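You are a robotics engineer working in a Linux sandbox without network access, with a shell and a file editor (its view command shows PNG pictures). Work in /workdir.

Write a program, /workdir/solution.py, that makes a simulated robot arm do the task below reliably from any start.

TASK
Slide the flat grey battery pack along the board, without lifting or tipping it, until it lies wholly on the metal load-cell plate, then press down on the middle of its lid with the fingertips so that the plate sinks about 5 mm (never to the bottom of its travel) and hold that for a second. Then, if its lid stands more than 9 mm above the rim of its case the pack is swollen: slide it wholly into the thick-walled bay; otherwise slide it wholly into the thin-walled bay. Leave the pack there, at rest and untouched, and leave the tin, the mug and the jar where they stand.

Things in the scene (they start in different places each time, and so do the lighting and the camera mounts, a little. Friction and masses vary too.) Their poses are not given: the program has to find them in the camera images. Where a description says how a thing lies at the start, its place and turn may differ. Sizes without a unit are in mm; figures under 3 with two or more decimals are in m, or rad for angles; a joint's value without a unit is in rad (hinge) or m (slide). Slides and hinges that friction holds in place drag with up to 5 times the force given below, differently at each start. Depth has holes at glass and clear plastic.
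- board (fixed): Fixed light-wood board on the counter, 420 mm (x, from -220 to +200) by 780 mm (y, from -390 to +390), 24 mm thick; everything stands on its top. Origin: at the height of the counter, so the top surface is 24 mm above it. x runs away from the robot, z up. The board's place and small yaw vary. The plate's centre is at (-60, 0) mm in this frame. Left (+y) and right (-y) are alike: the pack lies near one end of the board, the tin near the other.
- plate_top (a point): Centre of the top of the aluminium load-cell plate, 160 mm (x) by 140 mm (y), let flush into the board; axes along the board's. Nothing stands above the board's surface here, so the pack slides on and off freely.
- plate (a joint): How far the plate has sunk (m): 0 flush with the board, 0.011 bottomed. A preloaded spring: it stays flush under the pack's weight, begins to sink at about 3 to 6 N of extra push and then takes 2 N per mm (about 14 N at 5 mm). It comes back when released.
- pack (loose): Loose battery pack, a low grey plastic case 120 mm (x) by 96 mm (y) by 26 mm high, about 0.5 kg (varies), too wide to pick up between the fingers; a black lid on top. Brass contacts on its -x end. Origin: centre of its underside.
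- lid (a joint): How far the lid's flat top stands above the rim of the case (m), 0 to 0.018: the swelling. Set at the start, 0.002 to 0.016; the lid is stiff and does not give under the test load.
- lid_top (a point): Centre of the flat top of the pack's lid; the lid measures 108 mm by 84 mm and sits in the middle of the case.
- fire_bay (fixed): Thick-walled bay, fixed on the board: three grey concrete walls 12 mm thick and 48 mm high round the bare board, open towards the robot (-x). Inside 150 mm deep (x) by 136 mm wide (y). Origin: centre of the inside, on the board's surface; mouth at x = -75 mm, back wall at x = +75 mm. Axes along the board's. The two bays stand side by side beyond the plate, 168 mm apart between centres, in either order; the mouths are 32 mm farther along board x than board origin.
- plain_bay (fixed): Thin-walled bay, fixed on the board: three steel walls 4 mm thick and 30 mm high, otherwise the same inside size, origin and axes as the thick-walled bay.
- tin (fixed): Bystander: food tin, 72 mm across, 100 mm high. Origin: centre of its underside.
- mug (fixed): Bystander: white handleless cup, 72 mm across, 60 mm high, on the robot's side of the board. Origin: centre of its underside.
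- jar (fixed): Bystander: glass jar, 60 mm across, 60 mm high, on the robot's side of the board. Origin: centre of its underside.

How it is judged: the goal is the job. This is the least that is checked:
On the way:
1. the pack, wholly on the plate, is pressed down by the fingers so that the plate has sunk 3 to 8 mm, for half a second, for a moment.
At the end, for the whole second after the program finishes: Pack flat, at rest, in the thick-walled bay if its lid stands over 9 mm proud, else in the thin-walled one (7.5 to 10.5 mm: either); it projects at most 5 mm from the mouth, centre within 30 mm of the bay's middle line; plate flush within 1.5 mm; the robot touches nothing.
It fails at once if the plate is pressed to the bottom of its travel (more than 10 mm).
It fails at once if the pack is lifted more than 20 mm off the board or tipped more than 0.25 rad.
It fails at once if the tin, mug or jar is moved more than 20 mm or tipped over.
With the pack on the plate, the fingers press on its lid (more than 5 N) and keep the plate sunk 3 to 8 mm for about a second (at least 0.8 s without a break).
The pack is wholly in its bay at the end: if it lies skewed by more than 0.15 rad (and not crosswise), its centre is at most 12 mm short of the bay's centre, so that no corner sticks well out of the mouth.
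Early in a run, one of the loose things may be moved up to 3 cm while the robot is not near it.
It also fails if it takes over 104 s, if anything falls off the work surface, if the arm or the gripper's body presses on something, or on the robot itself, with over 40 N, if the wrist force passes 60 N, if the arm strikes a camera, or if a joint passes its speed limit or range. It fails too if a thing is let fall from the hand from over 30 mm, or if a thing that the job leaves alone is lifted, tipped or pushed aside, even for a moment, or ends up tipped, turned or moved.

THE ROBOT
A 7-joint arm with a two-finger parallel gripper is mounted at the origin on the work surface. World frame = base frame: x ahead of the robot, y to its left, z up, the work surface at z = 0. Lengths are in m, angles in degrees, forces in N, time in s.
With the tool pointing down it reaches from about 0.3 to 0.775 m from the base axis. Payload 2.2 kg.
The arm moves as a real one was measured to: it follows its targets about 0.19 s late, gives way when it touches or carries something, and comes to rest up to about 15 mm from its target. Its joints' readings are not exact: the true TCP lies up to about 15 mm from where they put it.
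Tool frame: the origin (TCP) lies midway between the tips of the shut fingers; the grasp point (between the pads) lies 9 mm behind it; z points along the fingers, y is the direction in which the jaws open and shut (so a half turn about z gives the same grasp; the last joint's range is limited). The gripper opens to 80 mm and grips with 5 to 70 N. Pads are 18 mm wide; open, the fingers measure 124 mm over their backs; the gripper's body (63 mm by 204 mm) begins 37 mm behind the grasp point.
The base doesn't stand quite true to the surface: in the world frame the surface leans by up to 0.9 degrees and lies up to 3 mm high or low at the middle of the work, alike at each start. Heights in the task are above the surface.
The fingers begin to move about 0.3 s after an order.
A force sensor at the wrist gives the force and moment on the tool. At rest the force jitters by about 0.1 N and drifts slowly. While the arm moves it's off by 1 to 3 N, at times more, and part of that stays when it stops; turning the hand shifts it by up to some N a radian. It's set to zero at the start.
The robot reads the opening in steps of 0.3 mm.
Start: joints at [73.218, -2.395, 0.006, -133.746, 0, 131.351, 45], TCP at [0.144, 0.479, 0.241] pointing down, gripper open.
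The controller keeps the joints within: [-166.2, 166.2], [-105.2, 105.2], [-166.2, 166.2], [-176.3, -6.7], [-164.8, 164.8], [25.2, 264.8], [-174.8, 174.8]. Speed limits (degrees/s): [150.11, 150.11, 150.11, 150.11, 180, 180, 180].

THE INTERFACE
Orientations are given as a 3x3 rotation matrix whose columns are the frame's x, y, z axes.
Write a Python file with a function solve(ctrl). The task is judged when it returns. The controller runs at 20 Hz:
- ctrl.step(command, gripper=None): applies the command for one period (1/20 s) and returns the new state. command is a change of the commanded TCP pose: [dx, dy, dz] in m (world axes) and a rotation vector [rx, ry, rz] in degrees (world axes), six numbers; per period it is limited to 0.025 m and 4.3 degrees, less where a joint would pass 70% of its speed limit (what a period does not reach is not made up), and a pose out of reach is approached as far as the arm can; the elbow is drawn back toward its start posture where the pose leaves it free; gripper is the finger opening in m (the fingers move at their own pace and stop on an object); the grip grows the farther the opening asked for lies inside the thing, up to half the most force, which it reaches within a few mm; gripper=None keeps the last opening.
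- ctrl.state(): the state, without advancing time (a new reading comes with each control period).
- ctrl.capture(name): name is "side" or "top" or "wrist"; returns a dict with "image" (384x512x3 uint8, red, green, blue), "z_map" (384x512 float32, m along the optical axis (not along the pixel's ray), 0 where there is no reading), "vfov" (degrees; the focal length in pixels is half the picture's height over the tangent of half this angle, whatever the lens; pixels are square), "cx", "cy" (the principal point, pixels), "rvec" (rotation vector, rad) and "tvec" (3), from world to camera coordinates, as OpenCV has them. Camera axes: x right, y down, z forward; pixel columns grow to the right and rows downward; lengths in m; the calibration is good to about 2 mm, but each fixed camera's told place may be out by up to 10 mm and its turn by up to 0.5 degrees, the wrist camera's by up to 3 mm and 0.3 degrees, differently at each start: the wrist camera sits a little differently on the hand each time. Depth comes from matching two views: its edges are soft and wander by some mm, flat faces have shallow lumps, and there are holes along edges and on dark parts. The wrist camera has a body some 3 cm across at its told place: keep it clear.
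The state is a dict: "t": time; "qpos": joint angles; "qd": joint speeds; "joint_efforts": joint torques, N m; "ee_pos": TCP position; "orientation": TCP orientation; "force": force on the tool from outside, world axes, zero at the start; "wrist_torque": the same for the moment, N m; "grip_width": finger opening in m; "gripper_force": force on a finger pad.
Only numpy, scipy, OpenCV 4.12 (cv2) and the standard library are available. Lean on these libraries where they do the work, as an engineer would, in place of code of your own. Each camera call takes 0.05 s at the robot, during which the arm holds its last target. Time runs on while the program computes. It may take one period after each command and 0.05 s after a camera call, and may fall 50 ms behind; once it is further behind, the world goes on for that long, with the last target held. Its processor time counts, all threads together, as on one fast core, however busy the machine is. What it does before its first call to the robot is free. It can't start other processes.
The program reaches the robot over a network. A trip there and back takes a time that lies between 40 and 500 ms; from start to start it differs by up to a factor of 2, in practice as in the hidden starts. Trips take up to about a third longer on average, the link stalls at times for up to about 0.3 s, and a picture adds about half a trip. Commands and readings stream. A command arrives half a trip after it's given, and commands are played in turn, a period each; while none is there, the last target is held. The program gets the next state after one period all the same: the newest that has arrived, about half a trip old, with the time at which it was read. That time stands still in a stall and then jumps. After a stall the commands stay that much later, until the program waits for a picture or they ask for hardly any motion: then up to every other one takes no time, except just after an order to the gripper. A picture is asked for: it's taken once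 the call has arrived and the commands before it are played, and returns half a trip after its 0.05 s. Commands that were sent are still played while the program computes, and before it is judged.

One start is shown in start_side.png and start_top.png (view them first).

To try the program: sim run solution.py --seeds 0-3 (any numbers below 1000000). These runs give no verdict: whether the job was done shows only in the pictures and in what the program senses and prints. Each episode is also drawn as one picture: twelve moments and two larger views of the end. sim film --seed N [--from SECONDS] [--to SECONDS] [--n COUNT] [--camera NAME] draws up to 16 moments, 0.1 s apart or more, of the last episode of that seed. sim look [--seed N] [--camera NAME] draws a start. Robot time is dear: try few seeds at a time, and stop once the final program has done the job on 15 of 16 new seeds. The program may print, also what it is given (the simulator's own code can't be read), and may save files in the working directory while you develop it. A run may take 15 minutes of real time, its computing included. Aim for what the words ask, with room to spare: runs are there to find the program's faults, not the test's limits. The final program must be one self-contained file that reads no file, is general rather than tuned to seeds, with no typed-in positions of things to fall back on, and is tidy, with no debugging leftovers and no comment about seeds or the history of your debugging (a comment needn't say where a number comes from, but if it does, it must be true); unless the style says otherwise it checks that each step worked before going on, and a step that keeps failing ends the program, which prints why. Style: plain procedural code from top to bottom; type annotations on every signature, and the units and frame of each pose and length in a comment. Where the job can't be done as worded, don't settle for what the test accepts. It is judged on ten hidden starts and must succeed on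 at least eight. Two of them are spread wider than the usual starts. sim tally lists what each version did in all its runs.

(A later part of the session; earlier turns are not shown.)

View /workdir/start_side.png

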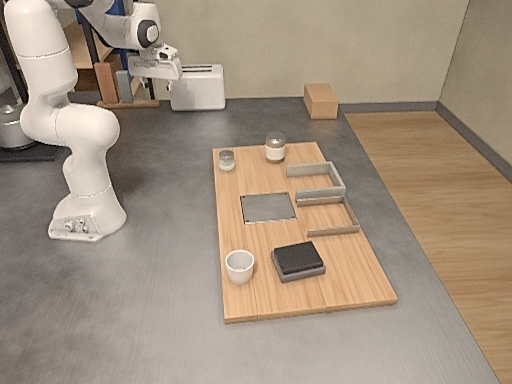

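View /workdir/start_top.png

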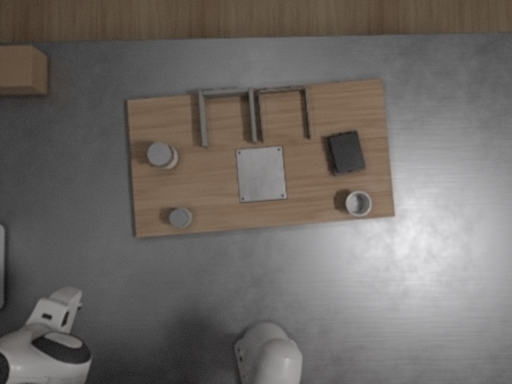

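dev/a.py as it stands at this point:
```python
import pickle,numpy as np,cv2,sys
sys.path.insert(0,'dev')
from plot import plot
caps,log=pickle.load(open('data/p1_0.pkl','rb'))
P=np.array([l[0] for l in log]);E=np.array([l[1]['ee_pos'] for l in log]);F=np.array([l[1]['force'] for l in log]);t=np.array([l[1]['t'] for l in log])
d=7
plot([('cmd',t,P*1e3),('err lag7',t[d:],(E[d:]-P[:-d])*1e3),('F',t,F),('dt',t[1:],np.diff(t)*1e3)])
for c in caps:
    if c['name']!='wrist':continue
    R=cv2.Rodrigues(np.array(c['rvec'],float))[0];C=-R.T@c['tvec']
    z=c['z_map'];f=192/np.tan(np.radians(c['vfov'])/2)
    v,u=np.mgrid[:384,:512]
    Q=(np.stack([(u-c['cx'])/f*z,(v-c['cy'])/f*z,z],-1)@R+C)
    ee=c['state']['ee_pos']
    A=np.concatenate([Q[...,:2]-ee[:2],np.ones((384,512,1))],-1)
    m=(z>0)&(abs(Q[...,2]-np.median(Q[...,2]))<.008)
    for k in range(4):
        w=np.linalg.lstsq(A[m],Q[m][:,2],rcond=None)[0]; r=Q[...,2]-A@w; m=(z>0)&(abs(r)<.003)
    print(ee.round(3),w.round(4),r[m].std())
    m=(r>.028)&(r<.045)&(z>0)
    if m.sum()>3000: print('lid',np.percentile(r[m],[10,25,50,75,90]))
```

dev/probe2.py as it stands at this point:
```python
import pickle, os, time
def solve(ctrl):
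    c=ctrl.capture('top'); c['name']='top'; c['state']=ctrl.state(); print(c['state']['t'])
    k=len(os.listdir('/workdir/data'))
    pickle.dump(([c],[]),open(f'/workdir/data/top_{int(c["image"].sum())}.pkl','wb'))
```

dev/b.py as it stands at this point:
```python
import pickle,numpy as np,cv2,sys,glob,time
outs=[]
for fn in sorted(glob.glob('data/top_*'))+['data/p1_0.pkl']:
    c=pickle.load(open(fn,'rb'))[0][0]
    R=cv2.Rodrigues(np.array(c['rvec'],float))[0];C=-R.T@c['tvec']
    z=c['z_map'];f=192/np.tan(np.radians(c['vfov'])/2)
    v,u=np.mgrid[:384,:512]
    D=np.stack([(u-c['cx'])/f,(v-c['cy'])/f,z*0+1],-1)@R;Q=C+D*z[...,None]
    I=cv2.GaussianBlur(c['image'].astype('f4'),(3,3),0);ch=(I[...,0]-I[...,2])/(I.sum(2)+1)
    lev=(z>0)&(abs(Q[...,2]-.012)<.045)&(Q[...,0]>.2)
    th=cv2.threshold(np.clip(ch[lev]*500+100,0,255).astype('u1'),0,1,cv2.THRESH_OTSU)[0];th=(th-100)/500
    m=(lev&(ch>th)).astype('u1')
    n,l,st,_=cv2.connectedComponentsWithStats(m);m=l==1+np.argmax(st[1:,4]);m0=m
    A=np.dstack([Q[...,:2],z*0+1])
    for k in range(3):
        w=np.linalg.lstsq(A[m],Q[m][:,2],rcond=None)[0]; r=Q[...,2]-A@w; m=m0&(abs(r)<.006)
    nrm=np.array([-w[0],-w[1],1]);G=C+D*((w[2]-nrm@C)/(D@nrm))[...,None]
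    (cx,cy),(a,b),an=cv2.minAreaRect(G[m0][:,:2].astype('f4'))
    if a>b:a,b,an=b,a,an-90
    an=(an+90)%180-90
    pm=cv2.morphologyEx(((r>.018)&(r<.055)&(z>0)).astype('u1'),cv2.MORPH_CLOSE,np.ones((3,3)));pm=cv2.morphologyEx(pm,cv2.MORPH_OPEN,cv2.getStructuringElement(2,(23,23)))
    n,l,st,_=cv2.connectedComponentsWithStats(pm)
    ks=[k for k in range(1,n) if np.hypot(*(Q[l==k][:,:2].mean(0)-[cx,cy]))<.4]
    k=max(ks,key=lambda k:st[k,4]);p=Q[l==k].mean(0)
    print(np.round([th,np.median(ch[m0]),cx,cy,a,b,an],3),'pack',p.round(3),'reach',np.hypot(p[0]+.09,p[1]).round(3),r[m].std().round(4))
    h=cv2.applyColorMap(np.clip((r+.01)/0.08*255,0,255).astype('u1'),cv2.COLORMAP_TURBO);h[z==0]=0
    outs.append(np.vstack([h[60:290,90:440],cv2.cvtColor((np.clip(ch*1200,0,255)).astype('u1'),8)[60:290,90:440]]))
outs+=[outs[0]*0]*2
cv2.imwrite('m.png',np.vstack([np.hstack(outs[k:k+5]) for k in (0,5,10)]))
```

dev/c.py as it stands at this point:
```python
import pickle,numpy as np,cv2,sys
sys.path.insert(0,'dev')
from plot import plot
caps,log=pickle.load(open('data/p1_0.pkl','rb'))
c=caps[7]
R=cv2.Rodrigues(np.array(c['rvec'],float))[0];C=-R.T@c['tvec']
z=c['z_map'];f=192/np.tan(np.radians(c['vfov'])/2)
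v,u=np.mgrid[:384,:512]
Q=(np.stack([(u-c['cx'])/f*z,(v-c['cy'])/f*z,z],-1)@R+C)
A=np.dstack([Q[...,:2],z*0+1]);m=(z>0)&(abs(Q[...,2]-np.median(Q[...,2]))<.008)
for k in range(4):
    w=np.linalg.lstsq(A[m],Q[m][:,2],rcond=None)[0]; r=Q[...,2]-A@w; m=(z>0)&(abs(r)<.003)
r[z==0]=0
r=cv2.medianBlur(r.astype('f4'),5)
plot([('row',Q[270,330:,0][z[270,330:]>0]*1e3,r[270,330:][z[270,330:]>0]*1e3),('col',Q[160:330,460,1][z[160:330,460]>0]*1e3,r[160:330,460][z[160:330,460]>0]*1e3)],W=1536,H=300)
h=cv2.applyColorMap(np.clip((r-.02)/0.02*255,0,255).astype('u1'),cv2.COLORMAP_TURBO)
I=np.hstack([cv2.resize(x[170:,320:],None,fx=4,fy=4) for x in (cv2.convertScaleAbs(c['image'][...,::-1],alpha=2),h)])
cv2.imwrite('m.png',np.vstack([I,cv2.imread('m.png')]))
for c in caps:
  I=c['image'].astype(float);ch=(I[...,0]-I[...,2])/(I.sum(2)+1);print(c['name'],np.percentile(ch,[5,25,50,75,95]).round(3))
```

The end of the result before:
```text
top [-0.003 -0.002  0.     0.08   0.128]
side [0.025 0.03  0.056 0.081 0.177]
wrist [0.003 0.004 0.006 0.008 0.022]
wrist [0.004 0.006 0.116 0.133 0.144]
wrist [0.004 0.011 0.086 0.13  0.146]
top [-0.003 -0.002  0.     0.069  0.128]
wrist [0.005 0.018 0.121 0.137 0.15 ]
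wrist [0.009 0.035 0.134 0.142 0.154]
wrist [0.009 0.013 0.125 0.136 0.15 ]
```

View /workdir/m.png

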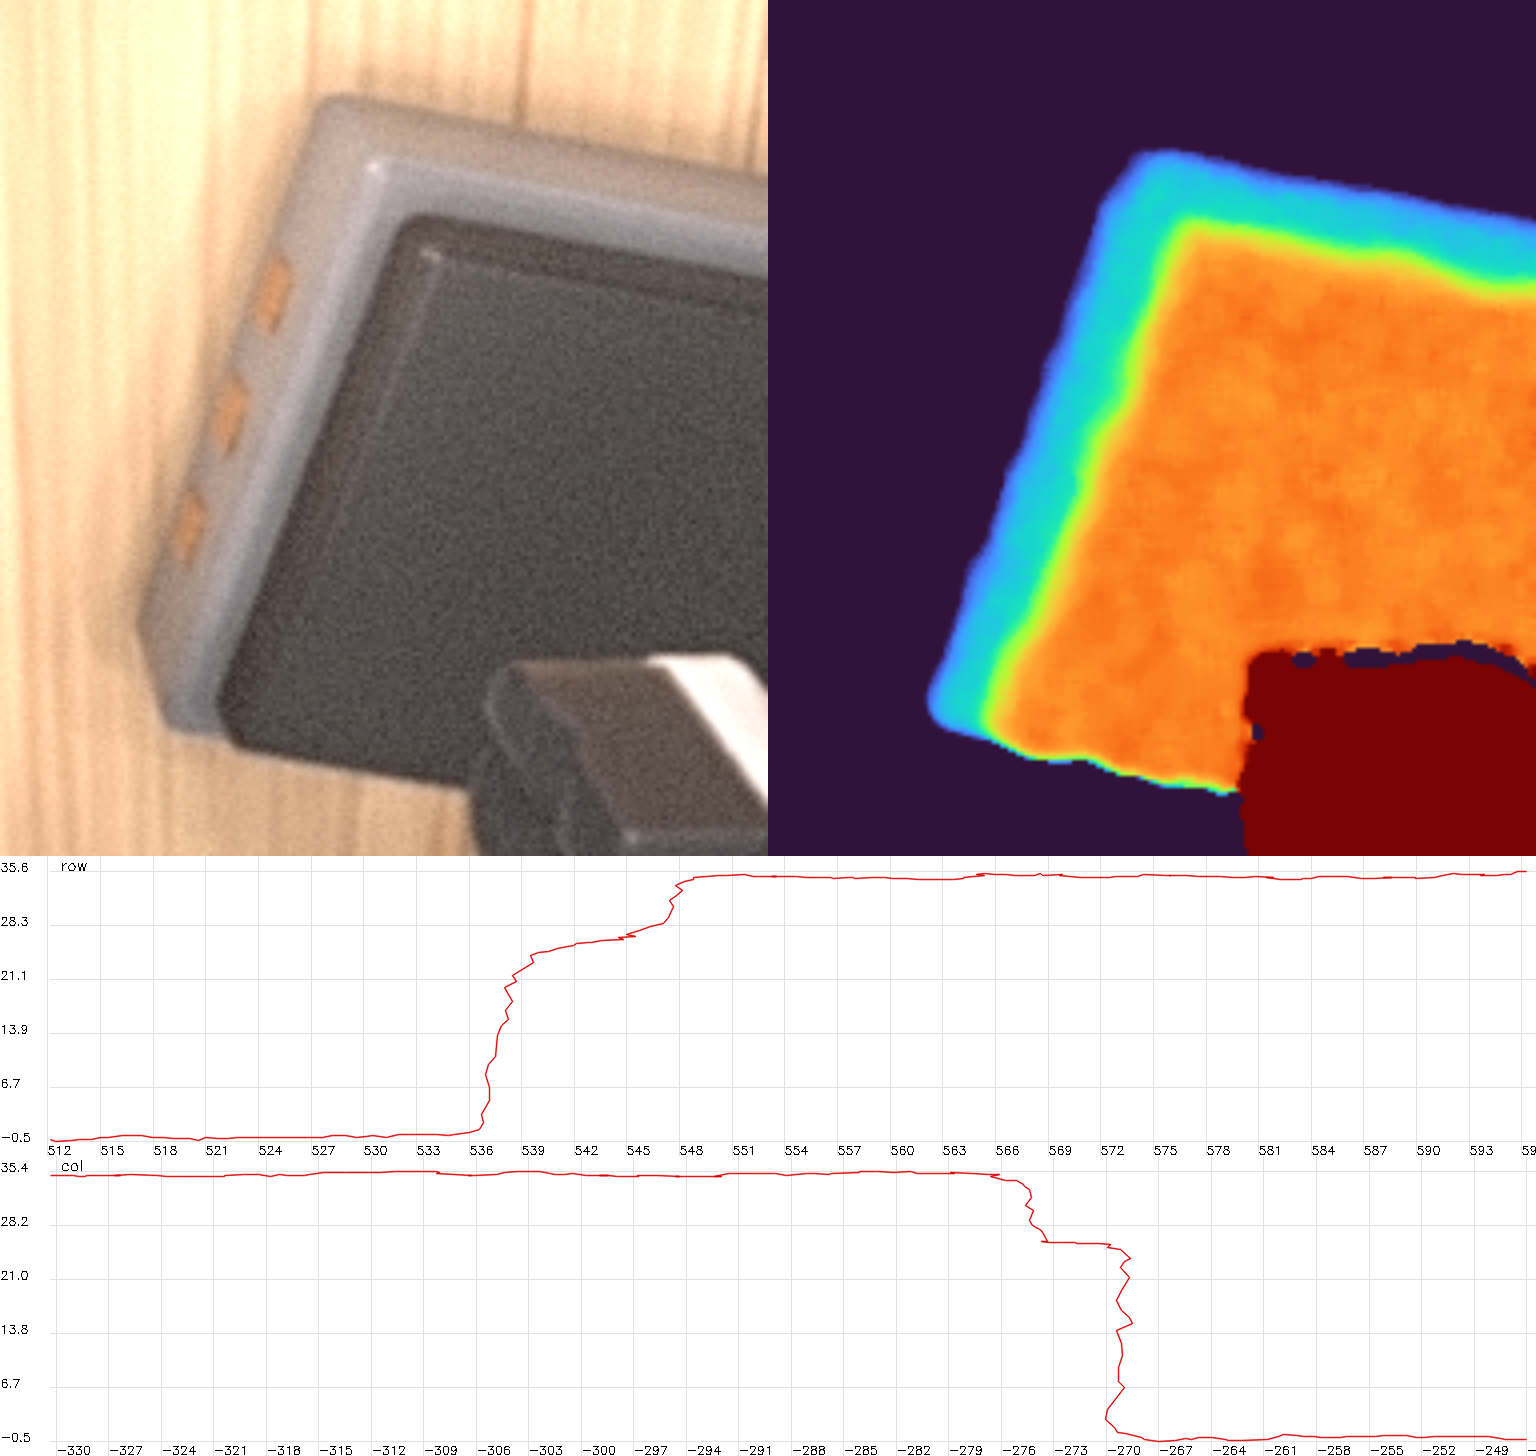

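```bash
cd /workdir; cat > solution.py <<'E'
"""Slide a battery pack onto a load cell, press it, and sort it into a bay by its swelling.

The overhead camera gives the layout.  The pack is then moved in straight pushes with both
open fingers against one side of its case, and the wrist camera measures it after each push.

Lengths are in m, angles in rad, forces in N and times in s unless a comment says otherwise.
  world frame: the robot's base frame, as the joint readings give it.
  board frame: the task's board frame, raised so that z = 0 is the board's top surface.
  tool frame:  origin at the fingertips, z along the fingers, y along the jaws.
A "pose" is a 4x4 matrix; a "planar pose" is (x, y, yaw).
"""
from dataclasses import dataclass, field
from typing import Any

import cv2
import numpy as np
from scipy.spatial.transform import Rotation

# The scene (m, board frame).
BOARD_MIDDLE, BOARD_HALF = np.array([-0.010, 0.0]), np.array([0.210, 0.390])
PLATE_MIDDLE, PLATE_HALF = np.array([-0.060, 0.0]), np.array([0.080, 0.070])
BAY_X, BAY_Y, BAY_HALF = 0.107, 0.084, np.array([0.075, 0.068])  # centres at (BAY_X, +-BAY_Y)
MOUTH_X = BAY_X - BAY_HALF[0]
THICK_WALL, THIN_WALL = (0.012, 0.048), (0.004, 0.030)  # thickness, height
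TIN_HEIGHT, MUG_HEIGHT, BYSTANDER_RADIUS = 0.100, 0.060, 0.036  # the jar fits inside the mug's size

# The pack (m, its own frame).
CASE_HALF, LID_HALF, CASE_HEIGHT = np.array([0.060, 0.048]), np.array([0.054, 0.042]), 0.026
SWOLLEN_ABOVE = 0.009

# The load cell.
PRELOAD, SPRING_RATE = 4.5, 2000.0  # N (middle of its range), N/m
SINK_GOAL, SINK_TOLERANCE = 0.005, 0.001  # m
HOLD_TIME = 1.2  # s

# The hand (m, tool frame).
FINGER_HALF_WIDTH, FINGER_THICKNESS, FINGER_LENGTH = 0.010, 0.022, 0.046
BODY_HALF = np.array([0.032, 0.102, 0.060])

# Motion.
PERIOD = 0.05  # s
TRAVEL_SPEED, DESCENT_SPEED, PUSH_SPEED, TOUCH_SPEED = 0.30, 0.10, 0.07, 0.008  # m/s
TURN_SPEED = 0.9  # rad/s
LOOK_HEIGHT, HOVER_HEIGHT, PUSH_HEIGHT = 0.150, 0.065, 0.015  # m, fingertips above the board
STANDOFF = 0.012  # m, fingers to case before and after a push
UPRIGHT_REACH, WRIST_LENGTH = 0.750, 0.210  # m: base axis to fingertips, wrist to fingertips
TOUCH_FORCE, BLOCKED_FORCE, PRESS_FORCE_LIMIT = 2.5, 16.0, 21.0  # N
HAND_YAW = (0.0, np.pi / 2)  # rad, board frame: for pushes along x and along y
LANE_X = -0.045  # m, board frame: on this line the pack passes between the bays and the mug or jar
MARGIN = 0.006  # m: the least by which the pack must lie inside the plate or the bay
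TIME_LIMIT = 94.0  # s: no push is begun later


class StepFailed(Exception):
    """A step of the job did not work; the message says why."""


@dataclass
class Arm:
    ctrl: Any
    state: dict  # the newest reading
    wanted: list  # the last few wanted tool poses, world frame, newest last
    sent: np.ndarray  # the tool pose last commanded, world frame
    trim: np.ndarray  # shift (m) and turn (rad) added to the wanted pose, world axes


@dataclass
class Scene:
    board: np.ndarray  # pose of the board frame in the world frame
    pack: np.ndarray  # planar pose of the pack, board frame
    thick_side: float  # sign of the thick-walled bay's y, board frame
    rims: np.ndarray  # points on the top edges of walls and bystanders, m, board frame
    wood_level: float  # redness above which a pixel shows wood
    ground: list = field(default_factory=list)  # board points from each wrist view, m, world frame
    lid_heights: list = field(default_factory=list)  # lid above board in each wrist view, m
    height_error: float = 0.0  # m: the board's height by touch less its height by wrist camera


@dataclass
class Push:
    poses: list  # tool poses, board frame, from the standoff to the end of the push
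    opening: float  # m
    pack: np.ndarray  # planar pose expected of the pack afterwards, board frame
    clearance: float  # m, least gap between the hand and any wall or bystander


# ---------------------------------------------------------------- geometry

def make_pose(position: Any, rotation: np.ndarray) -> np.ndarray:
    """Pose from a position (m) and a rotation matrix in the same frame."""
    pose = np.eye(4)
    pose[:3, :3], pose[:3, 3] = rotation, position
    return pose


def turn(vector: Any) -> np.ndarray:
    """Rotation matrix of a rotation vector (rad)."""
    return cv2.Rodrigues(np.asarray(vector, float))[0]


def turn_2d(yaw: float) -> np.ndarray:
    """2x2 rotation matrix of a yaw (rad)."""
    return np.array([[np.cos(yaw), -np.sin(yaw)], [np.sin(yaw), np.cos(yaw)]])


def difference(goal: np.ndarray, start: np.ndarray) -> np.ndarray:
    """Shift (m) and rotation vector (rad) from one pose to another, along their frame's axes."""
    rotation = Rotation.from_matrix(goal[:3, :3] @ start[:3, :3].T)
    return np.r_[goal[:3, 3] - start[:3, 3], rotation.as_rotvec()]


def displaced(pose: np.ndarray, change: np.ndarray) -> np.ndarray:
    """The pose after a shift (m) and a turn (rad) along its frame's axes."""
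    return make_pose(pose[:3, 3] + change[:3], turn(change[3:]) @ pose[:3, :3])


def at_height(pose: np.ndarray, height: float) -> np.ndarray:
    """The pose with its z set to the height (m), in the same frame."""
    return make_pose([pose[0, 3], pose[1, 3], height], pose[:3, :3])


def tool_down(xy: np.ndarray, height: float, yaw: float) -> np.ndarray:
    """Downward tool pose at xy and height (m) with the yaw (rad); all in the board frame."""
    return make_pose([xy[0], xy[1], height], turn([0, 0, yaw]) @ np.diag([1.0, -1.0, -1.0]))


def into_frame(pose: np.ndarray, points: np.ndarray) -> np.ndarray:
    """Points (m) given in the pose's parent frame, expressed in the pose's own frame."""
    return (points - pose[:3, 3]) @ pose[:3, :3]


def box_distance(points: np.ndarray, middle: Any, half: Any) -> np.ndarray:
    """Distance (m) of points from a box along the axes of their frame; negative inside."""
    excess = np.abs(points - middle) - half
    return np.linalg.norm(np.maximum(excess, 0), axis=-1) + np.minimum(excess.max(axis=-1), 0)


def fit_plane(points: np.ndarray, tolerance: float) -> np.ndarray:
    """(a, b, c) of z = a x + b y + c, ignoring points farther off than the tolerance (m)."""
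    design = np.c_[points[:, :2], np.ones(len(points))]
    keep = np.ones(len(points), bool)
    for factor in (3, 2, 1, 1):
        plane = np.linalg.lstsq(design[keep], points[keep, 2], rcond=None)[0]
        keep = np.abs(design @ plane - points[:, 2]) < factor * tolerance
    return plane


def frame_on_plane(plane: np.ndarray, xy: np.ndarray, yaw: float) -> np.ndarray:
    """World pose of a frame that lies on the plane at xy (m) with the yaw (rad)."""
    z_axis = np.array([-plane[0], -plane[1], 1.0])
    x_axis = np.array([np.cos(yaw), np.sin(yaw), plane[:2] @ [np.cos(yaw), np.sin(yaw)]])
    axes = np.c_[x_axis, np.cross(z_axis, x_axis), z_axis]
    return make_pose([xy[0], xy[1], plane @ [xy[0], xy[1], 1.0]], axes / np.linalg.norm(axes, axis=0))


def relevelled(board: np.ndarray, plane: np.ndarray) -> np.ndarray:
    """The board's world pose laid onto another plane, keeping its x, y and yaw."""
    return frame_on_plane(plane, board[:2, 3], np.arctan2(board[1, 0], board[0, 0]))


def fit_rectangle(xy: np.ndarray) -> tuple[np.ndarray, np.ndarray]:
    """Planar pose (x along the long side) and half sizes (m) of the points' outline, in their frame."""
    middle, size, degrees = cv2.minAreaRect(xy.astype(np.float32))
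    if size[0] < size[1]:
        size, degrees = size[::-1], degrees + 90
    return np.array([*middle, np.radians((degrees + 90) % 180 - 90)]), np.array(size) / 2


def margin_inside(pack: np.ndarray, middle: np.ndarray, half: np.ndarray) -> np.ndarray:
    """By how much (m, along x and y) the pack lies inside a rectangle; all in the board frame."""
    return half - np.abs(pack[:2] - middle) - np.abs(turn_2d(pack[2])) @ CASE_HALF


# ---------------------------------------------------------------- perception

def unproject(shot: dict) -> tuple[np.ndarray, np.ndarray]:
    """The camera's position (m) and each pixel's ray per metre of depth, world frame."""
    rows, columns = np.indices(shot["z_map"].shape)
    focal = rows.shape[0] / 2 / np.tan(np.radians(shot["vfov"]) / 2)  # pixels
    rotation = turn(shot["rvec"])
    rays = np.dstack([(columns - shot["cx"]) / focal, (rows - shot["cy"]) / focal, np.ones(rows.shape)])
    return -rotation.T @ np.ravel(shot["tvec"]), rays @ rotation


def rays_at_height(board: np.ndarray, eye: np.ndarray, rays: np.ndarray, height: float) -> np.ndarray:
    """Where world-frame rays from the eye cross a height above the board: xy, m, board frame."""
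    eye, rays = into_frame(board, eye), rays @ board[:3, :3]
    return eye[:2] + rays[..., :2] * (height - eye[2]) / rays[..., 2:]


def redness(image: np.ndarray) -> np.ndarray:
    """Red less blue as a share of the brightness: high on wood, near zero on anything grey."""
    smooth = cv2.GaussianBlur(image.astype(np.float32), (3, 3), 0)
    return (smooth[..., 0] - smooth[..., 2]) / (smooth.sum(axis=2) + 1)


def blobs(mask: np.ndarray, gap: int, width: int) -> list[np.ndarray]:
    """The mask's parts, largest first, with gaps closed and thin strands removed (sizes in pixels)."""
    mask = cv2.morphologyEx(mask.astype(np.uint8), cv2.MORPH_CLOSE, np.ones((gap, gap), np.uint8))
    mask = cv2.morphologyEx(mask, cv2.MORPH_OPEN, cv2.getStructuringElement(cv2.MORPH_ELLIPSE, (width, width)))
    _, labels, stats, _ = cv2.connectedComponentsWithStats(mask)
    return [labels == 1 + index for index in np.argsort(-stats[1:, cv2.CC_STAT_AREA])[:10]]


def wall_rims(side: float, wall: tuple[float, float]) -> np.ndarray:
    """Points on the top edges of the bay on that side of y = 0: m, board frame."""
    rims = []
    for grown in (0.0, wall[0]):
        back, flank = BAY_X + BAY_HALF[0] + grown, BAY_HALF[1] + grown
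        corners = np.array([[MOUTH_X, flank], [back, flank], [back, -flank], [MOUTH_X, -flank]])
        rims += [np.linspace(a, b, 12) + [0, side * BAY_Y] for a, b in zip(corners, corners[1:])]
    return np.insert(np.vstack(rims), 2, wall[1], axis=1)


def survey(shot: dict) -> Scene:
    """Find the board, plate, bays, pack and bystanders in the overhead picture."""
    eye, rays = unproject(shot)
    points = eye + rays * shot["z_map"][..., None]  # m, world frame
    red = redness(shot["image"])
    low = (shot["z_map"] > 0) & (np.abs(points[..., 2] - 0.012) < 0.045)  # counter and board
    grades = np.clip(red[low] * 500 + 100, 0, 255).astype(np.uint8)
    wood_level = (cv2.threshold(grades, 0, 1, cv2.THRESH_OTSU)[0] - 100) / 500
    wood = blobs(low & (red > wood_level), 1, 3)
    if not wood:
        raise StepFailed("the overhead camera does not show the board")
    plane = fit_plane(points[wood[0] & low], 0.006)
    level = frame_on_plane(plane, np.zeros(2), 0.0)
    outline, half = fit_rectangle(rays_at_height(level, eye, rays[wood[0]], 0.0))
    if np.abs(half[::-1] - BOARD_HALF).max() > 0.020:
        raise StepFailed("the wood in the overhead picture is not of the board's size")
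    yaw = outline[2] % np.pi - np.pi / 2
    board = frame_on_plane(plane, outline[:2] - turn_2d(yaw) @ BOARD_MIDDLE, yaw)

    height = np.where(shot["z_map"] > 0, into_frame(board, points)[..., 2], 0.0)  # m above the board
    flat = rays_at_height(board, eye, rays, 0.0)  # m, board frame
    on_board = box_distance(flat, BOARD_MIDDLE, BOARD_HALF) < -0.006
    plates, packs, rims = [], [], []
    for blob in blobs(on_board & ((red < wood_level) | (height > 0.018)), 3, 15):
        top = np.percentile(height[blob], 85)
        xy = rays_at_height(board, eye, rays[blob], max(top, 0.0))  # m, board frame
        place, half = fit_rectangle(xy)
        if top < 0.012:
            if np.abs(half - PLATE_HALF).max() < 0.015:
                plates.append(flat[blob].mean(axis=0))
        elif top < 0.060 and half[0] > 0.050 and half[1] > 0.038:
            packs.append(place)
        elif abs(place[1]) > 2 * BAY_Y + THICK_WALL[0] or place[0] < 0:
            angles = np.linspace(0, 2 * np.pi, 36)
            ring = place[:2] + BYSTANDER_RADIUS * np.c_[np.cos(angles), np.sin(angles)]
            rims.append(np.insert(ring, 2, TIN_HEIGHT if top > 0.080 else MUG_HEIGHT, axis=1))
    if len(plates) != 1 or len(packs) != 1 or len(rims) < 3:
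        raise StepFailed(f"the overhead picture shows {len(plates)} plates, {len(packs)} packs "
                         f"and {len(rims)} bystanders")

    # The thick-walled bay shows far more raised pixels than the thin-walled one.
    raised = into_frame(board, points[on_board & (height > 0.020)])[:, :2]
    left, right = (np.sum(box_distance(raised, [BAY_X, side * BAY_Y], BAY_HALF) < 0.016) for side in (1, -1))
    if max(left, right) < 1.3 * min(left, right) + 20:
        raise StepFailed("the two bays cannot be told apart")
    thick_side = 1.0 if left > right else -1.0

    # From here on everything is placed relative to the plate, which the wrist camera sees too.
    shift = np.r_[plates[0] - PLATE_MIDDLE, 0.0]  # m, board frame
    rims = [ring - shift for ring in rims] + [wall_rims(thick_side, THICK_WALL), wall_rims(-thick_side, THIN_WALL)]
    return Scene(board @ make_pose(shift, np.eye(3)), packs[0] - shift, thick_side, np.vstack(rims), wood_level)


def read_wrist(scene: Scene, shot: dict) -> tuple[np.ndarray, np.ndarray]:
    """Re-level the board from a wrist picture; give its points (m, board frame) and which are wood."""
    eye, rays = unproject(shot)
    depth = cv2.medianBlur(shot["z_map"], 5)
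    points = eye + rays[depth > 0] * depth[depth > 0][:, None]  # m, world frame
    wood = redness(shot["image"])[depth > 0] > scene.wood_level
    ground = points[wood][::20]
    if len(ground) < 300:
        raise StepFailed("the wrist camera does not see the board")
    height = into_frame(scene.board, ground)[:, 2]
    ground = ground[np.abs(height - np.median(height)) < 0.010]
    plane = fit_plane(ground, 0.002)
    scene.ground.append(ground)
    scene.board = relevelled(scene.board, fit_plane(np.vstack(scene.ground), 0.003))
    return into_frame(relevelled(scene.board, plane), points), wood


def rasterise(xy: np.ndarray, middle: np.ndarray, radius: int) -> np.ndarray:
    """Which 1 mm cells within the radius (cells) of the middle hold a point (m); indexed [x, y]."""
    cells = np.rint((xy - middle) * 1000).astype(int) + radius
    cells = cells[((cells >= 0) & (cells <= 2 * radius)).all(axis=1)]
    grid = np.zeros((2 * radius + 1, 2 * radius + 1), np.float32)
    grid[cells[:, 0], cells[:, 1]] = 1
    return grid


def find_plate(points: np.ndarray, wood: np.ndarray, search: int, yaws: np.ndarray) -> np.ndarray:
    """Correction to the board frame (a pose in that frame) that puts the plate where it is seen.

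    The points are in m, board frame; search is the largest shift in mm; yaws are in rad.
    """
    inner, band = np.rint(PLATE_HALF * 1000).astype(int) + 1, 6  # mm; a dark gap surrounds the plate
    radius = int(inner.max()) + band
    outside = box_distance(np.dstack(np.indices((2 * radius + 1,) * 2)), radius, inner + 0.5)
    template = (-np.sign(outside) * (np.abs(outside) < band)).astype(np.float32)
    flush = np.abs(points[:, 2]) < 0.004
    xy, wood = points[flush, :2] - PLATE_MIDDLE, wood[flush]
    seen = rasterise(xy[~wood], np.zeros(2), radius + search) - rasterise(xy[wood], np.zeros(2), radius + search)
    matches = []
    for yaw in yaws:
        warp = cv2.getRotationMatrix2D((radius, radius), np.degrees(yaw), 1.0)
        scores = cv2.matchTemplate(seen, cv2.warpAffine(template, warp, template.shape), cv2.TM_CCORR)
        _, score, _, (column, row) = cv2.minMaxLoc(scores)
        matches.append((score, yaw, row, column))
    score, yaw, row, column = max(matches)
    if score < 0.35 * np.abs(template).sum():
        raise StepFailed("the wrist camera does not find the plate")
    shift = (np.array([row, column]) - search) / 1000 + PLATE_MIDDLE - turn_2d(yaw) @ PLATE_MIDDLE
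    return make_pose([shift[0], shift[1], 0.0], turn([0, 0, yaw]))


def find_pack(points: np.ndarray, near: np.ndarray) -> tuple[np.ndarray, float, bool]:
    """The pack's planar pose, its lid's height (m) and whether it is wholly in view; board frame."""
    radius = 160  # mm searched round `near`
    raised = points[(points[:, 2] > CASE_HEIGHT - 0.003) & (points[:, 2] < CASE_HEIGHT + 0.021)]
    raised = raised[np.abs(raised[:, :2] - near).max(axis=1) < radius / 1000]
    parts = blobs(rasterise(raised[:, :2], near, radius), 7, 41)
    if not parts:
        raise StepFailed("the wrist camera does not find the pack")
    middle = near + (np.argwhere(parts[0]).mean(axis=0) - radius) / 1000
    reach = np.linalg.norm(raised[:, :2] - middle, axis=1)
    lid_height = float(np.median(raised[reach < 0.035, 2]))

    # The lid's outline: what stands clearly above the rim of the case.
    edge = max(lid_height - 0.003, (lid_height + CASE_HEIGHT) / 2)
    lid = raised[(raised[:, 2] > edge) & (raised[:, 2] < lid_height + 0.002) & (reach < 0.080)]
    parts = blobs(rasterise(lid[:, :2], near, radius), 5, 17)
    if not parts:
        raise StepFailed("the wrist camera does not find the lid")
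    pack, half = fit_rectangle(near + (np.argwhere(np.any(parts, axis=0)) - radius) / 1000)
    return pack, lid_height, bool(np.abs(half - LID_HALF).max() < 0.004)


# ---------------------------------------------------------------- motion

def tool_pose(arm: Arm) -> np.ndarray:
    """The tool's pose as last read, world frame."""
    return make_pose(arm.state["ee_pos"], arm.state["orientation"])


def on_board(scene: Scene) -> np.ndarray:
    """World pose of the board frame as the fingertips meet it."""
    return at_height(scene.board, scene.board[2, 3] + scene.height_error)


def step(arm: Arm, pose: np.ndarray, opening: float | None = None, trim: bool = True) -> None:
    """Command a tool pose (world frame) and a finger opening (m) for one period.

    In slow motion the arm's sag and friction are trimmed out.  The reading is compared with the
    nearest recently wanted pose, so that the delay of the link does not count as an error.
    """
    arm.wanted = arm.wanted[-12:] + [pose]
    span = difference(pose, arm.wanted[0])
    if trim and np.linalg.norm(span[:3]) < 0.065 and np.linalg.norm(span[3:]) < 0.15:
        now = tool_pose(arm)
        nearest = min(arm.wanted[:-3] or arm.wanted, key=lambda past: np.linalg.norm(past[:3, 3] - now[:3, 3]))
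        limit = np.repeat([0.015, 0.04], 3)  # m, rad
        arm.trim = np.clip(arm.trim + 0.06 * difference(nearest, now), -limit, limit)
    target = displaced(pose, arm.trim)
    change = difference(target, arm.sent)
    arm.state = arm.ctrl.step(np.r_[change[:3], np.degrees(change[3:])], gripper=opening)
    arm.sent = target


def line(start: np.ndarray, goal: np.ndarray, speed: float) -> list[np.ndarray]:
    """One pose per period on an eased straight line at a mean speed (m/s), in the poses' frame."""
    change = difference(goal, start)
    duration = max(np.linalg.norm(change[:3]) / speed, np.linalg.norm(change[3:]) / TURN_SPEED, 0.3)
    shares = np.linspace(0, 1, int(np.ceil(duration / PERIOD)) + 1)[1:]
    return [displaced(start, change * share ** 2 * (3 - 2 * share)) for share in shares]


def move(arm: Arm, goal: np.ndarray, speed: float, opening: float | None = None) -> None:
    """Move the tool through free space to a pose (world frame) at a speed (m/s); opening in m."""
    for pose in line(arm.wanted[-1], goal, speed):
        step(arm, pose, opening)
        opening = None


def settle(arm: Arm, tolerance: float) -> float:
    """Wait for the tool to rest within the tolerance (m) of its goal; give the distance left (m)."""
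    for count in range(36):
        step(arm, arm.wanted[-1])
        left = float(np.linalg.norm(arm.wanted[-1][:3, 3] - arm.state["ee_pos"]))
        if count >= 7 and left < tolerance and np.abs(arm.state["qd"]).max() < 3.0:
            break
    return left


def follow_guarded(arm: Arm, poses: list[np.ndarray], zero: np.ndarray, limit: float) -> bool:
    """Follow tool poses (world frame); stop and give False if the force less zero passes the limit (N)."""
    over = 0
    for pose in poses:
        step(arm, pose)
        over = over + 1 if np.linalg.norm(arm.state["force"] - zero) > limit else 0
        if over >= 2:
            arm.wanted = [make_pose(arm.state["ee_pos"], pose[:3, :3])]
            return False
    return True


def resting_force(arm: Arm) -> np.ndarray:
    """The force sensor's reading (N, world axes) with the tool at rest and free."""
    readings = []
    for _ in range(4):
        step(arm, arm.wanted[-1], trim=False)
        readings.append(arm.state["force"])
    return np.mean(readings, axis=0)


def rise(arm: Arm, scene: Scene) -> None:
    """Lift the fingertips straight up, clear of the pack and the walls."""
    pose = np.linalg.inv(on_board(scene)) @ arm.wanted[-1]  # board frame
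    if pose[2, 3] < HOVER_HEIGHT:
        move(arm, on_board(scene) @ at_height(pose, HOVER_HEIGHT + 0.010), TRAVEL_SPEED / 2)


def wrist_view(arm: Arm, scene: Scene, xy: np.ndarray, yaw: float,
               opening: float | None = None) -> tuple[np.ndarray, np.ndarray]:
    """Look down on xy (m) with the hand's yaw (rad), board frame; gives what read_wrist gives."""
    rise(arm, scene)
    move(arm, on_board(scene) @ tool_down(xy, LOOK_HEIGHT, yaw), TRAVEL_SPEED, opening)
    settle(arm, 0.015)
    return read_wrist(scene, arm.ctrl.capture("wrist"))


def touch(arm: Arm, scene: Scene, xy: np.ndarray, height: float) -> tuple[float, float]:
    """Lower the shut fingertips onto a surface expected at xy and height (m, board frame).

    Gives the tool's z at contact (m, world frame) and the force sensor's zero along z (N).
    """
    move(arm, on_board(scene) @ tool_down(xy, height + 0.009, HAND_YAW[1]), 1.5 * DESCENT_SPEED, 0.0)
    settle(arm, 0.002)
    zero = resting_force(arm)[2]
    over = 0
    for _ in range(int(0.035 / TOUCH_SPEED / PERIOD)):
        step(arm, at_height(arm.wanted[-1], arm.wanted[-1][2, 3] - TOUCH_SPEED * PERIOD), trim=False)
        over = over + 1 if arm.state["force"][2] - zero > TOUCH_FORCE else 0
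        if over >= 2:
            return float(arm.state["ee_pos"][2]), float(zero)
    raise StepFailed("the fingertips met nothing where the camera saw a surface")


# ---------------------------------------------------------------- pushing

def pack_path(pack: np.ndarray, axis: int, goal: np.ndarray) -> np.ndarray:
    """Planar poses 1 mm apart that take the pack along a board axis to the goal (m, board frame).

    The path squares the pack up and steers it only as sharply as two fingers can without slipping.
    """
    turn_radius, largest_slip = 0.110, 0.20  # m; rad between the push and the travel
    across, sign = 1 - axis, np.sign(goal[axis] - pack[axis])
    path = [pack.copy()]
    while sign * (goal[axis] - path[-1][axis]) > 0:
        now = path[-1]
        beside_bays = axis == 1 and abs(now[1]) > BAY_Y + BAY_HALF[1] - 0.020
        aim = (LANE_X if beside_bays else goal[across]) - now[across]
        ahead, aside = sign * turn_2d(now[2])[:, axis], turn_2d(now[2])[:, across]
        slip = np.clip(aim / 0.040 - ahead[across], -largest_slip, largest_slip)
        yaw_change = np.clip(-now[2], -0.001 / turn_radius, 0.001 / turn_radius)
        path.append(now + np.r_[0.001 * (ahead + slip * aside), yaw_change])
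    return np.array(path)


def hand_clearance(poses: list[np.ndarray], opening: float, rims: np.ndarray) -> float:
    """Least gap (m) between the hand at the tool poses and the rim points, both in the board frame."""
    points = np.abs(np.vstack([into_frame(pose, rims) for pose in poses]))  # the hand is symmetric
    finger_half = np.array([FINGER_HALF_WIDTH, FINGER_THICKNESS / 2, FINGER_LENGTH / 2])
    fingers = box_distance(points, [0, opening / 2 + finger_half[1], finger_half[2]], finger_half)
    body = box_distance(points, [0, 0, FINGER_LENGTH + BODY_HALF[2]], BODY_HALF)
    return float(min(fingers.min(), body.min()))


def plan_push(scene: Scene, axis: int, goal: np.ndarray) -> Push:
    """Plan a push along a board axis to the goal (m, board frame), holding the hand clear of things."""
    sign = np.sign(goal[axis] - scene.pack[axis])
    path = pack_path(scene.pack, axis, goal)
    ahead = np.r_[sign * turn_2d(scene.pack[2])[:, axis], 0.0]
    path = np.vstack([path[0] - np.outer(np.arange(STANDOFF, 0, -0.001), ahead), path])
    frames = [make_pose([x, y, 0.0], turn([0, 0, yaw])) for x, y, yaw in path]  # the pack, board frame
    contact = -sign * (CASE_HALF[axis] + FINGER_HALF_WIDTH) * np.eye(2)[axis]  # m, pack frame

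    # Near the end of its reach the hand leans so that the fingers point away from the base.
    reach = np.linalg.norm((scene.board @ frames[0] @ np.r_[contact, 0, 1])[:2])
    lean = np.clip((reach - UPRIGHT_REACH) / WRIST_LENGTH, 0.0, 0.22) if axis == 0 else 0.0

    # Prefer a wide, centred, level hand; give that up only as far as it buys clearance.
    rims = scene.rims[np.linalg.norm(scene.rims[:, None, :2] - path[::20, :2], axis=2).min(axis=1) < 0.2]
    checked = frames[::8] + frames[-1:]
    options = []
    for opening in (0.060, 0.050):
        room = min(CASE_HALF[1 - axis] - opening / 2 - 0.012, 0.012)  # m the hand may sit off centre
        for offset in (0.0, -room, room):
            for roll in (0.0, -0.045, 0.045):
                hold = tool_down(contact + offset * np.eye(2)[1 - axis], PUSH_HEIGHT, HAND_YAW[axis])
                hold = hold @ make_pose(np.zeros(3), turn([roll, lean, 0.0]))  # tool pose, pack frame
                clearance = hand_clearance([frame @ hold for frame in checked], opening, rims)
                merit = min(clearance, 0.010) + 0.1 * opening - 0.1 * abs(offset) - 0.01 * abs(roll)
                options.append((merit, clearance, opening, hold))
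    _, clearance, opening, hold = max(options, key=lambda option: option[0])

    ramp = np.linspace(0, PUSH_SPEED * PERIOD * 1000, 6)[1:]  # mm per period while speeding up
    cruise = np.full(int(max(len(frames) - 2 * ramp.sum(), 0) / ramp[-1]), ramp[-1])
    progress = np.cumsum(np.r_[0, ramp, cruise, ramp[::-1]])
    picks = np.rint(progress / progress[-1] * (len(frames) - 1)).astype(int)
    return Push([frames[pick] @ hold for pick in picks], opening, path[-1], clearance)


def push_pack(arm: Arm, scene: Scene, axis: int, goal: np.ndarray) -> None:
    """Push the pack along a board axis to the goal (m, board frame) and back away from it."""
    if arm.state["t"] > TIME_LIMIT:
        raise StepFailed("no time is left for another push")
    push = plan_push(scene, axis, goal)
    print(f"{arm.state['t']:5.1f} s: push along {'xy'[axis]} to {np.round(goal * 1000)} mm, "
          f"hand clear by {push.clearance * 1000:.0f} mm")
    if push.clearance < 0.002:
        raise StepFailed("there is no room for the hand beside the pack")
    board = on_board(scene)
    move(arm, board @ at_height(push.poses[0], HOVER_HEIGHT), 0.6 * TRAVEL_SPEED, push.opening)
    settle(arm, 0.004)
    zero = np.array(arm.state["force"])
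    descent = line(arm.wanted[-1], board @ push.poses[0], 0.7 * DESCENT_SPEED)
    if not follow_guarded(arm, descent + descent[-1:] * 8, zero, BLOCKED_FORCE / 2):
        print("the fingers met something on the way down")
        return
    if not follow_guarded(arm, [board @ pose for pose in push.poses + push.poses[-1:] * 16], zero, BLOCKED_FORCE):
        print("the push was blocked")
    back = -np.sign(goal[axis] - scene.pack[axis]) * STANDOFF * board[:3, axis]  # m, world axes
    move(arm, displaced(arm.wanted[-1], np.r_[back, 0, 0, 0]), DESCENT_SPEED)
    scene.pack = push.pack


# ---------------------------------------------------------------- the job

def look_at_pack(arm: Arm, scene: Scene, next_axis: int) -> None:
    """Measure the pack from above, with the hand turned for a push along the next board axis."""
    for _ in range(3):
        points, wood = wrist_view(arm, scene, scene.pack[:2], HAND_YAW[next_axis])
        if np.linalg.norm(scene.pack[:2] - PLATE_MIDDLE) < 0.030:
            correction = find_plate(points, wood, 10, np.zeros(1))
            scene.board, points = scene.board @ correction, into_frame(correction, points)
        scene.pack, lid_height, whole = find_pack(points, scene.pack[:2])
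        if whole:
            scene.lid_heights.append(lid_height)
            print(f"{arm.state['t']:5.1f} s: pack at {np.round(scene.pack[:2] * 1000)} mm, "
                  f"turned {np.degrees(scene.pack[2]):.1f} degrees")
            return
    raise StepFailed("the wrist camera does not get a whole view of the pack")


def calibrate_on_plate(arm: Arm, scene: Scene) -> None:
    """Tie the board frame to the arm's readings: x, y and yaw by sight, the height by touch."""
    points, wood = wrist_view(arm, scene, PLATE_MIDDLE, HAND_YAW[1], 0.0)
    scene.board = scene.board @ find_plate(points, wood, 35, np.radians(np.linspace(-3, 3, 25)))
    contact, _ = touch(arm, scene, PLATE_MIDDLE, 0.0)
    scene.height_error = contact - (scene.board @ np.r_[PLATE_MIDDLE, 0, 1])[2]
    if abs(scene.height_error) > 0.010:
        raise StepFailed("camera and touch disagree about the height of the plate")


def slide_onto_plate(arm: Arm, scene: Scene) -> None:
    """Bring the pack into the lane that clears the bays, then along it onto the plate."""
    look_at_pack(arm, scene, 0)
    for _ in range(6):
        x, y, _ = scene.pack
        margin = margin_inside(scene.pack, PLATE_MIDDLE, PLATE_HALF)
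        if margin.min() > MARGIN:
            return
        if abs(y) > PLATE_HALF[1] and x > LANE_X + 0.008:
            push_pack(arm, scene, 0, np.array([LANE_X, y]))
        else:
            push_pack(arm, scene, int(margin.argmin()), PLATE_MIDDLE)
        look_at_pack(arm, scene, 1)
    raise StepFailed("the pack could not be brought wholly onto the plate")


def press_lid(arm: Arm, scene: Scene) -> float:
    """Sink the plate by pressing the middle of the lid and hold it; give the lid's height by touch (m)."""
    contact, zero = touch(arm, scene, scene.pack[:2], np.median(scene.lid_heights))
    held_since = None
    for _ in range(int(12.0 / PERIOD)):
        force = arm.state["force"][2] - zero
        travel = contact - arm.state["ee_pos"][2]
        sink = (travel + (force - PRELOAD) / SPRING_RATE) / 2  # m: mean of two independent measures
        if force > PRESS_FORCE_LIMIT or travel > 0.009:
            raise StepFailed(f"the plate does not give as it should: {travel * 1000:.1f} mm at {force:.1f} N")
        if abs(sink - SINK_GOAL) > SINK_TOLERANCE:
            held_since = None
        elif held_since is None:
            held_since = arm.state["t"]
        elif arm.state["t"] - held_since >= HOLD_TIME:
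            print(f"{arm.state['t']:5.1f} s: held the lid down {travel * 1000:.1f} mm with {force:.1f} N")
            return contact - (on_board(scene) @ np.r_[scene.pack[:2], 0, 1])[2]
        rate = np.clip(2.0 * (SINK_GOAL - sink), -TOUCH_SPEED, TOUCH_SPEED)  # m/s, downward
        step(arm, at_height(arm.wanted[-1], arm.wanted[-1][2, 3] - rate * PERIOD), trim=False)
    raise StepFailed("the plate could not be held at its depth")


def slide_into_bay(arm: Arm, scene: Scene, side: float) -> None:
    """Line the pack up with the bay on that side of y = 0 (board frame), then push it in."""
    bay = np.array([BAY_X, side * BAY_Y])  # m, board frame
    look_at_pack(arm, scene, 1)
    for _ in range(5):
        margin = margin_inside(scene.pack, bay, BAY_HALF)
        beyond_mouth = margin[0] > MARGIN or scene.pack[0] > BAY_X
        if beyond_mouth and margin.min() > -0.002:
            return
        if margin[1] < MARGIN and scene.pack[0] + CASE_HALF[0] < MOUTH_X:
            push_pack(arm, scene, 1, np.array([PLATE_MIDDLE[0], bay[1]]))
        else:
            push_pack(arm, scene, 0, bay + [0.002, 0.0])
        look_at_pack(arm, scene, 0)
    raise StepFailed("the pack could not be brought wholly into its bay")


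def survey_with_retries(ctrl: Any) -> Scene:
    """Survey the scene, taking a new overhead picture if one does not make sense."""
    for _ in range(2):
        try:
            return survey(ctrl.capture("top"))
        except StepFailed as reason:
            print(f"looking again: {reason}")
    return survey(ctrl.capture("top"))


def solve(ctrl: Any) -> None:
    """Do the job; if a step keeps failing, lift the hand clear and print why."""
    state = ctrl.state()
    start = make_pose(state["ee_pos"], state["orientation"])  # world frame
    arm = Arm(ctrl, state, [start], start, np.zeros(6))
    scene = None
    try:
        scene = survey_with_retries(ctrl)
        calibrate_on_plate(arm, scene)
        slide_onto_plate(arm, scene)
        by_touch = press_lid(arm, scene) - CASE_HEIGHT
        by_sight = np.median(scene.lid_heights) - CASE_HEIGHT
        swollen = (by_touch + by_sight) / 2 > SWOLLEN_ABOVE
        print(f"lid {by_sight * 1000:.1f} mm proud by sight, {by_touch * 1000:.1f} mm by touch: "
              f"{'thick' if swollen else 'thin'}-walled bay")
        slide_into_bay(arm, scene, scene.thick_side if swollen else -scene.thick_side)
        print("done: the pack lies wholly in its bay")
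    except StepFailed as reason:
        print(f"stopped: {reason}")
        if scene is not None:
            rise(arm, scene)
            settle(arm, 0.015)
E
cat > dev/mk.sh <<'E'
#!/bin/bash
# solution + logging wrapper
cd /workdir; cp solution.py dev/logged.py; cat >> dev/logged.py <<'F'

import pickle, os, traceback
_solve=solve
class _W:
    def __init__(s,c): s.c=c; s.log=[]; s.caps=[]; s.P=np.array(c.state()['ee_pos'])
    def state(s): return s.c.state()
    def step(s,cmd,gripper=None):
        r=s.c.step(cmd,gripper=gripper); s.P=s.P+cmd[:3]; s.log.append((s.P,r,_A[0].wanted[-1],_S[0].board.copy(),_S[0].height_error)); return r
    def capture(s,n):
        c=s.c.capture(n); d=dict(c); d['name']=n; d['state']=s.c.state()
        if _S: d['board']=_S[0].board.copy(); d['pack']=_S[0].pack.copy()
        s.caps.append(d); return c
_A=[];_S=[]
_cal=calibrate_on_plate
def calibrate_on_plate(arm,scene):
    _A[:]=[arm];_S[:]=[scene]; _cal(arm,scene); print('height_error',round(scene.height_error*1e3,1),'thick',scene.thick_side)
def solve(ctrl):
    w=_W(ctrl)
    try: _solve(w)
    except Exception: traceback.print_exc(); print(traceback.format_exc())
    k=len([f for f in os.listdir('/workdir/data') if f.startswith('run_')]); n=f"run_{int(w.caps[0]['image'].sum())}"
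    print(n); pickle.dump((w.caps,w.log,_S and _S[0].rims),open(f'/workdir/data/{n}.pkl','wb'))
F
E
chmod +x dev/mk.sh; cat > dev/d.py <<'E'
import pickle,numpy as np,glob,sys,time
sys.path.insert(0,'.')
import solution as S
np.set_printoptions(suppress=True,precision=1,linewidth=200)
for fn in sorted(glob.glob('data/top_*'))+['data/p1_0.pkl']:
    c=pickle.load(open(fn,'rb'))[0][0]
    t=time.time();s=S.survey(c);dt=time.time()-t
    print(s.pack*[1e3,1e3,57.3],s.thick_side,[(s.rims[k*36:k*36+35].mean(0)*1e3).round().tolist() for k in range((len(s.rims)-144)//36)],round(dt,2))
    o=[]
    t=time.time()
    for ax,g in [(0,[S.LANE_X,s.pack[1]]),(1,S.PLATE_MIDDLE),(1,[-.06,.084]),(0,[.109,.084]),None,(1,[-.06,-.084]),(0,[.109,-.084])][:4]+[(9,0),(1,[-.06,-.084]),(0,[.109,-.084])]:
        if ax==9: s.pack=np.array([-.06,0,0]);continue
        p=S.plan_push(s,ax,np.array(g));s.pack=p.pack;o.append((round(p.clearance*1e3,1),p.opening))
    print('    ',o,time.time()-t)
E
python3 dev/d.py
```

```text
[ 19.7 291.1   8.1] -1.0 [[-16.0, -268.0, 100.0], [-178.0, 251.0, 60.0], [-175.0, -215.0, 60.0]] 0.18
     [(45.3, 0.06), (10.7, 0.06), (13.0, 0.06), (13.0, 0.06), (13.0, 0.06), (8.2, 0.05)] 0.14637422561645508
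[ -10.5 -253.8  -11.2] 1.0 [[-12.0, 278.0, 100.0], [-174.0, 237.0, 60.0], [-175.0, -217.0, 60.0]] 0.16
     [(31.0, 0.06), (7.0, 0.06), (13.0, 0.06), (13.0, 0.06), (13.0, 0.06), (9.0, 0.05)] 0.13632464408874512
[ 37.8 286.    2.8] 1.0 [[17.0, -289.0, 100.0], [-173.0, -253.0, 60.0], [-174.0, 242.0, 60.0]] 0.07
     [(23.8, 0.06), (7.8, 0.06), (13.0, 0.06), (13.0, 0.06), (13.0, 0.06), (13.0, 0.06)] 0.13915276527404785
[  19.2 -250.8   -8.8] 1.0 [[19.0, 261.0, 100.0], [-176.0, 250.0, 60.0], [-178.0, -264.0, 60.0]] 0.07
     [(31.0, 0.06), (9.9, 0.06), (13.0, 0.06), (13.0, 0.06), (13.0, 0.06), (13.0, 0.06)] 0.13608193397521973
[ 24.  286.7 -19. ] -1.0 [[22.0, -276.0, 100.0], [-175.0, -259.0, 60.0], [-172.0, 223.0, 60.0]] 0.07
     [(31.0, 0.06), (5.1, 0.06), (13.0, 0.06), (10.0, 0.05), (13.0, 0.06), (13.0, 0.06)] 0.14260268211364746
[ -5.2 268.    3.5] -1.0 [[31.0, -274.0, 100.0], [-169.0, 280.0, 60.0], [-172.0, -223.0, 60.0]] 0.07
     [(32.6, 0.06), (5.0, 0.06), (13.0, 0.06), (13.0, 0.06), (13.0, 0.06), (10.0, 0.05)] 0.13271546363830566
[   3.7 -263.6   -3.9] 1.0 [[14.0, 270.0, 100.0], [-177.0, 266.0, 60.0], [-173.0, -242.0, 60.0]] 0.07
     [(31.5, 0.06), (6.8, 0.06), (13.0, 0.06), (13.0, 0.06), (13.0, 0.06), (13.0, 0.06)] 0.13493585586547852
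[-15.3 255.4  12.3] 1.0 [[-24.0, -276.0, 100.0], [-174.0, -248.0, 60.0], [-173.0, 239.0, 60.0]] 0.07
     [(13.0, 0.06), (7.1, 0.06), (13.0, 0.06), (13.0, 0.06), (13.0, 0.06), (13.0, 0.06)] 0.13093829154968262
[  2.2 282.9   2.3] -1.0 [[-16.0, -256.0, 100.0], [-174.0, 281.0, 60.0], [-169.0, -273.0, 60.0]] 0.07
     [(39.7, 0.06), (7.3, 0.06), (13.0, 0.06), (13.0, 0.06), (13.0, 0.06), (13.0, 0.06)] 0.13757109642028809
[ 31.8 294.4  12.1] 1.0 [[13.0, -263.0, 100.0], [-176.0, -255.0, 60.0], [-175.0, 263.0, 60.0]] 0.07
     [(30.2, 0.06), (8.0, 0.06), (13.0, 0.06), (13.0, 0.06), (13.0, 0.06), (13.0, 0.06)] 0.14318203926086426
[ -4.7 259.8   4.7] 1.0 [[4.0, -250.0, 100.0], [-175.0, 249.0, 60.0], [-173.0, -255.0, 60.0]] 0.07
     [(13.0, 0.06), (8.3, 0.06), (13.0, 0.06), (13.0, 0.06), (13.0, 0.06), (13.0, 0.06)] 0.13485479354858398
[ 31.6 250.4  -7.8] 1.0 [[-11.0, -262.0, 100.0], [-173.0, -254.0, 60.0], [-172.0, 231.0, 60.0]] 0.07
     [(13.0, 0.06), (5.1, 0.06), (13.0, 0.06), (10.0, 0.06), (13.0, 0.06), (13.0, 0.06)] 0.13823962211608887
[   2.4 -280.5  -18.5] -1.0 [[19.0, 263.0, 100.0], [-171.0, -243.0, 60.0], [-180.0, 235.0, 60.0]] 0.09
     [(19.0, 0.06), (5.1, 0.06), (13.0, 0.06), (12.9, 0.06), (13.0, 0.06), (13.0, 0.06)] 0.1378650665283203
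```

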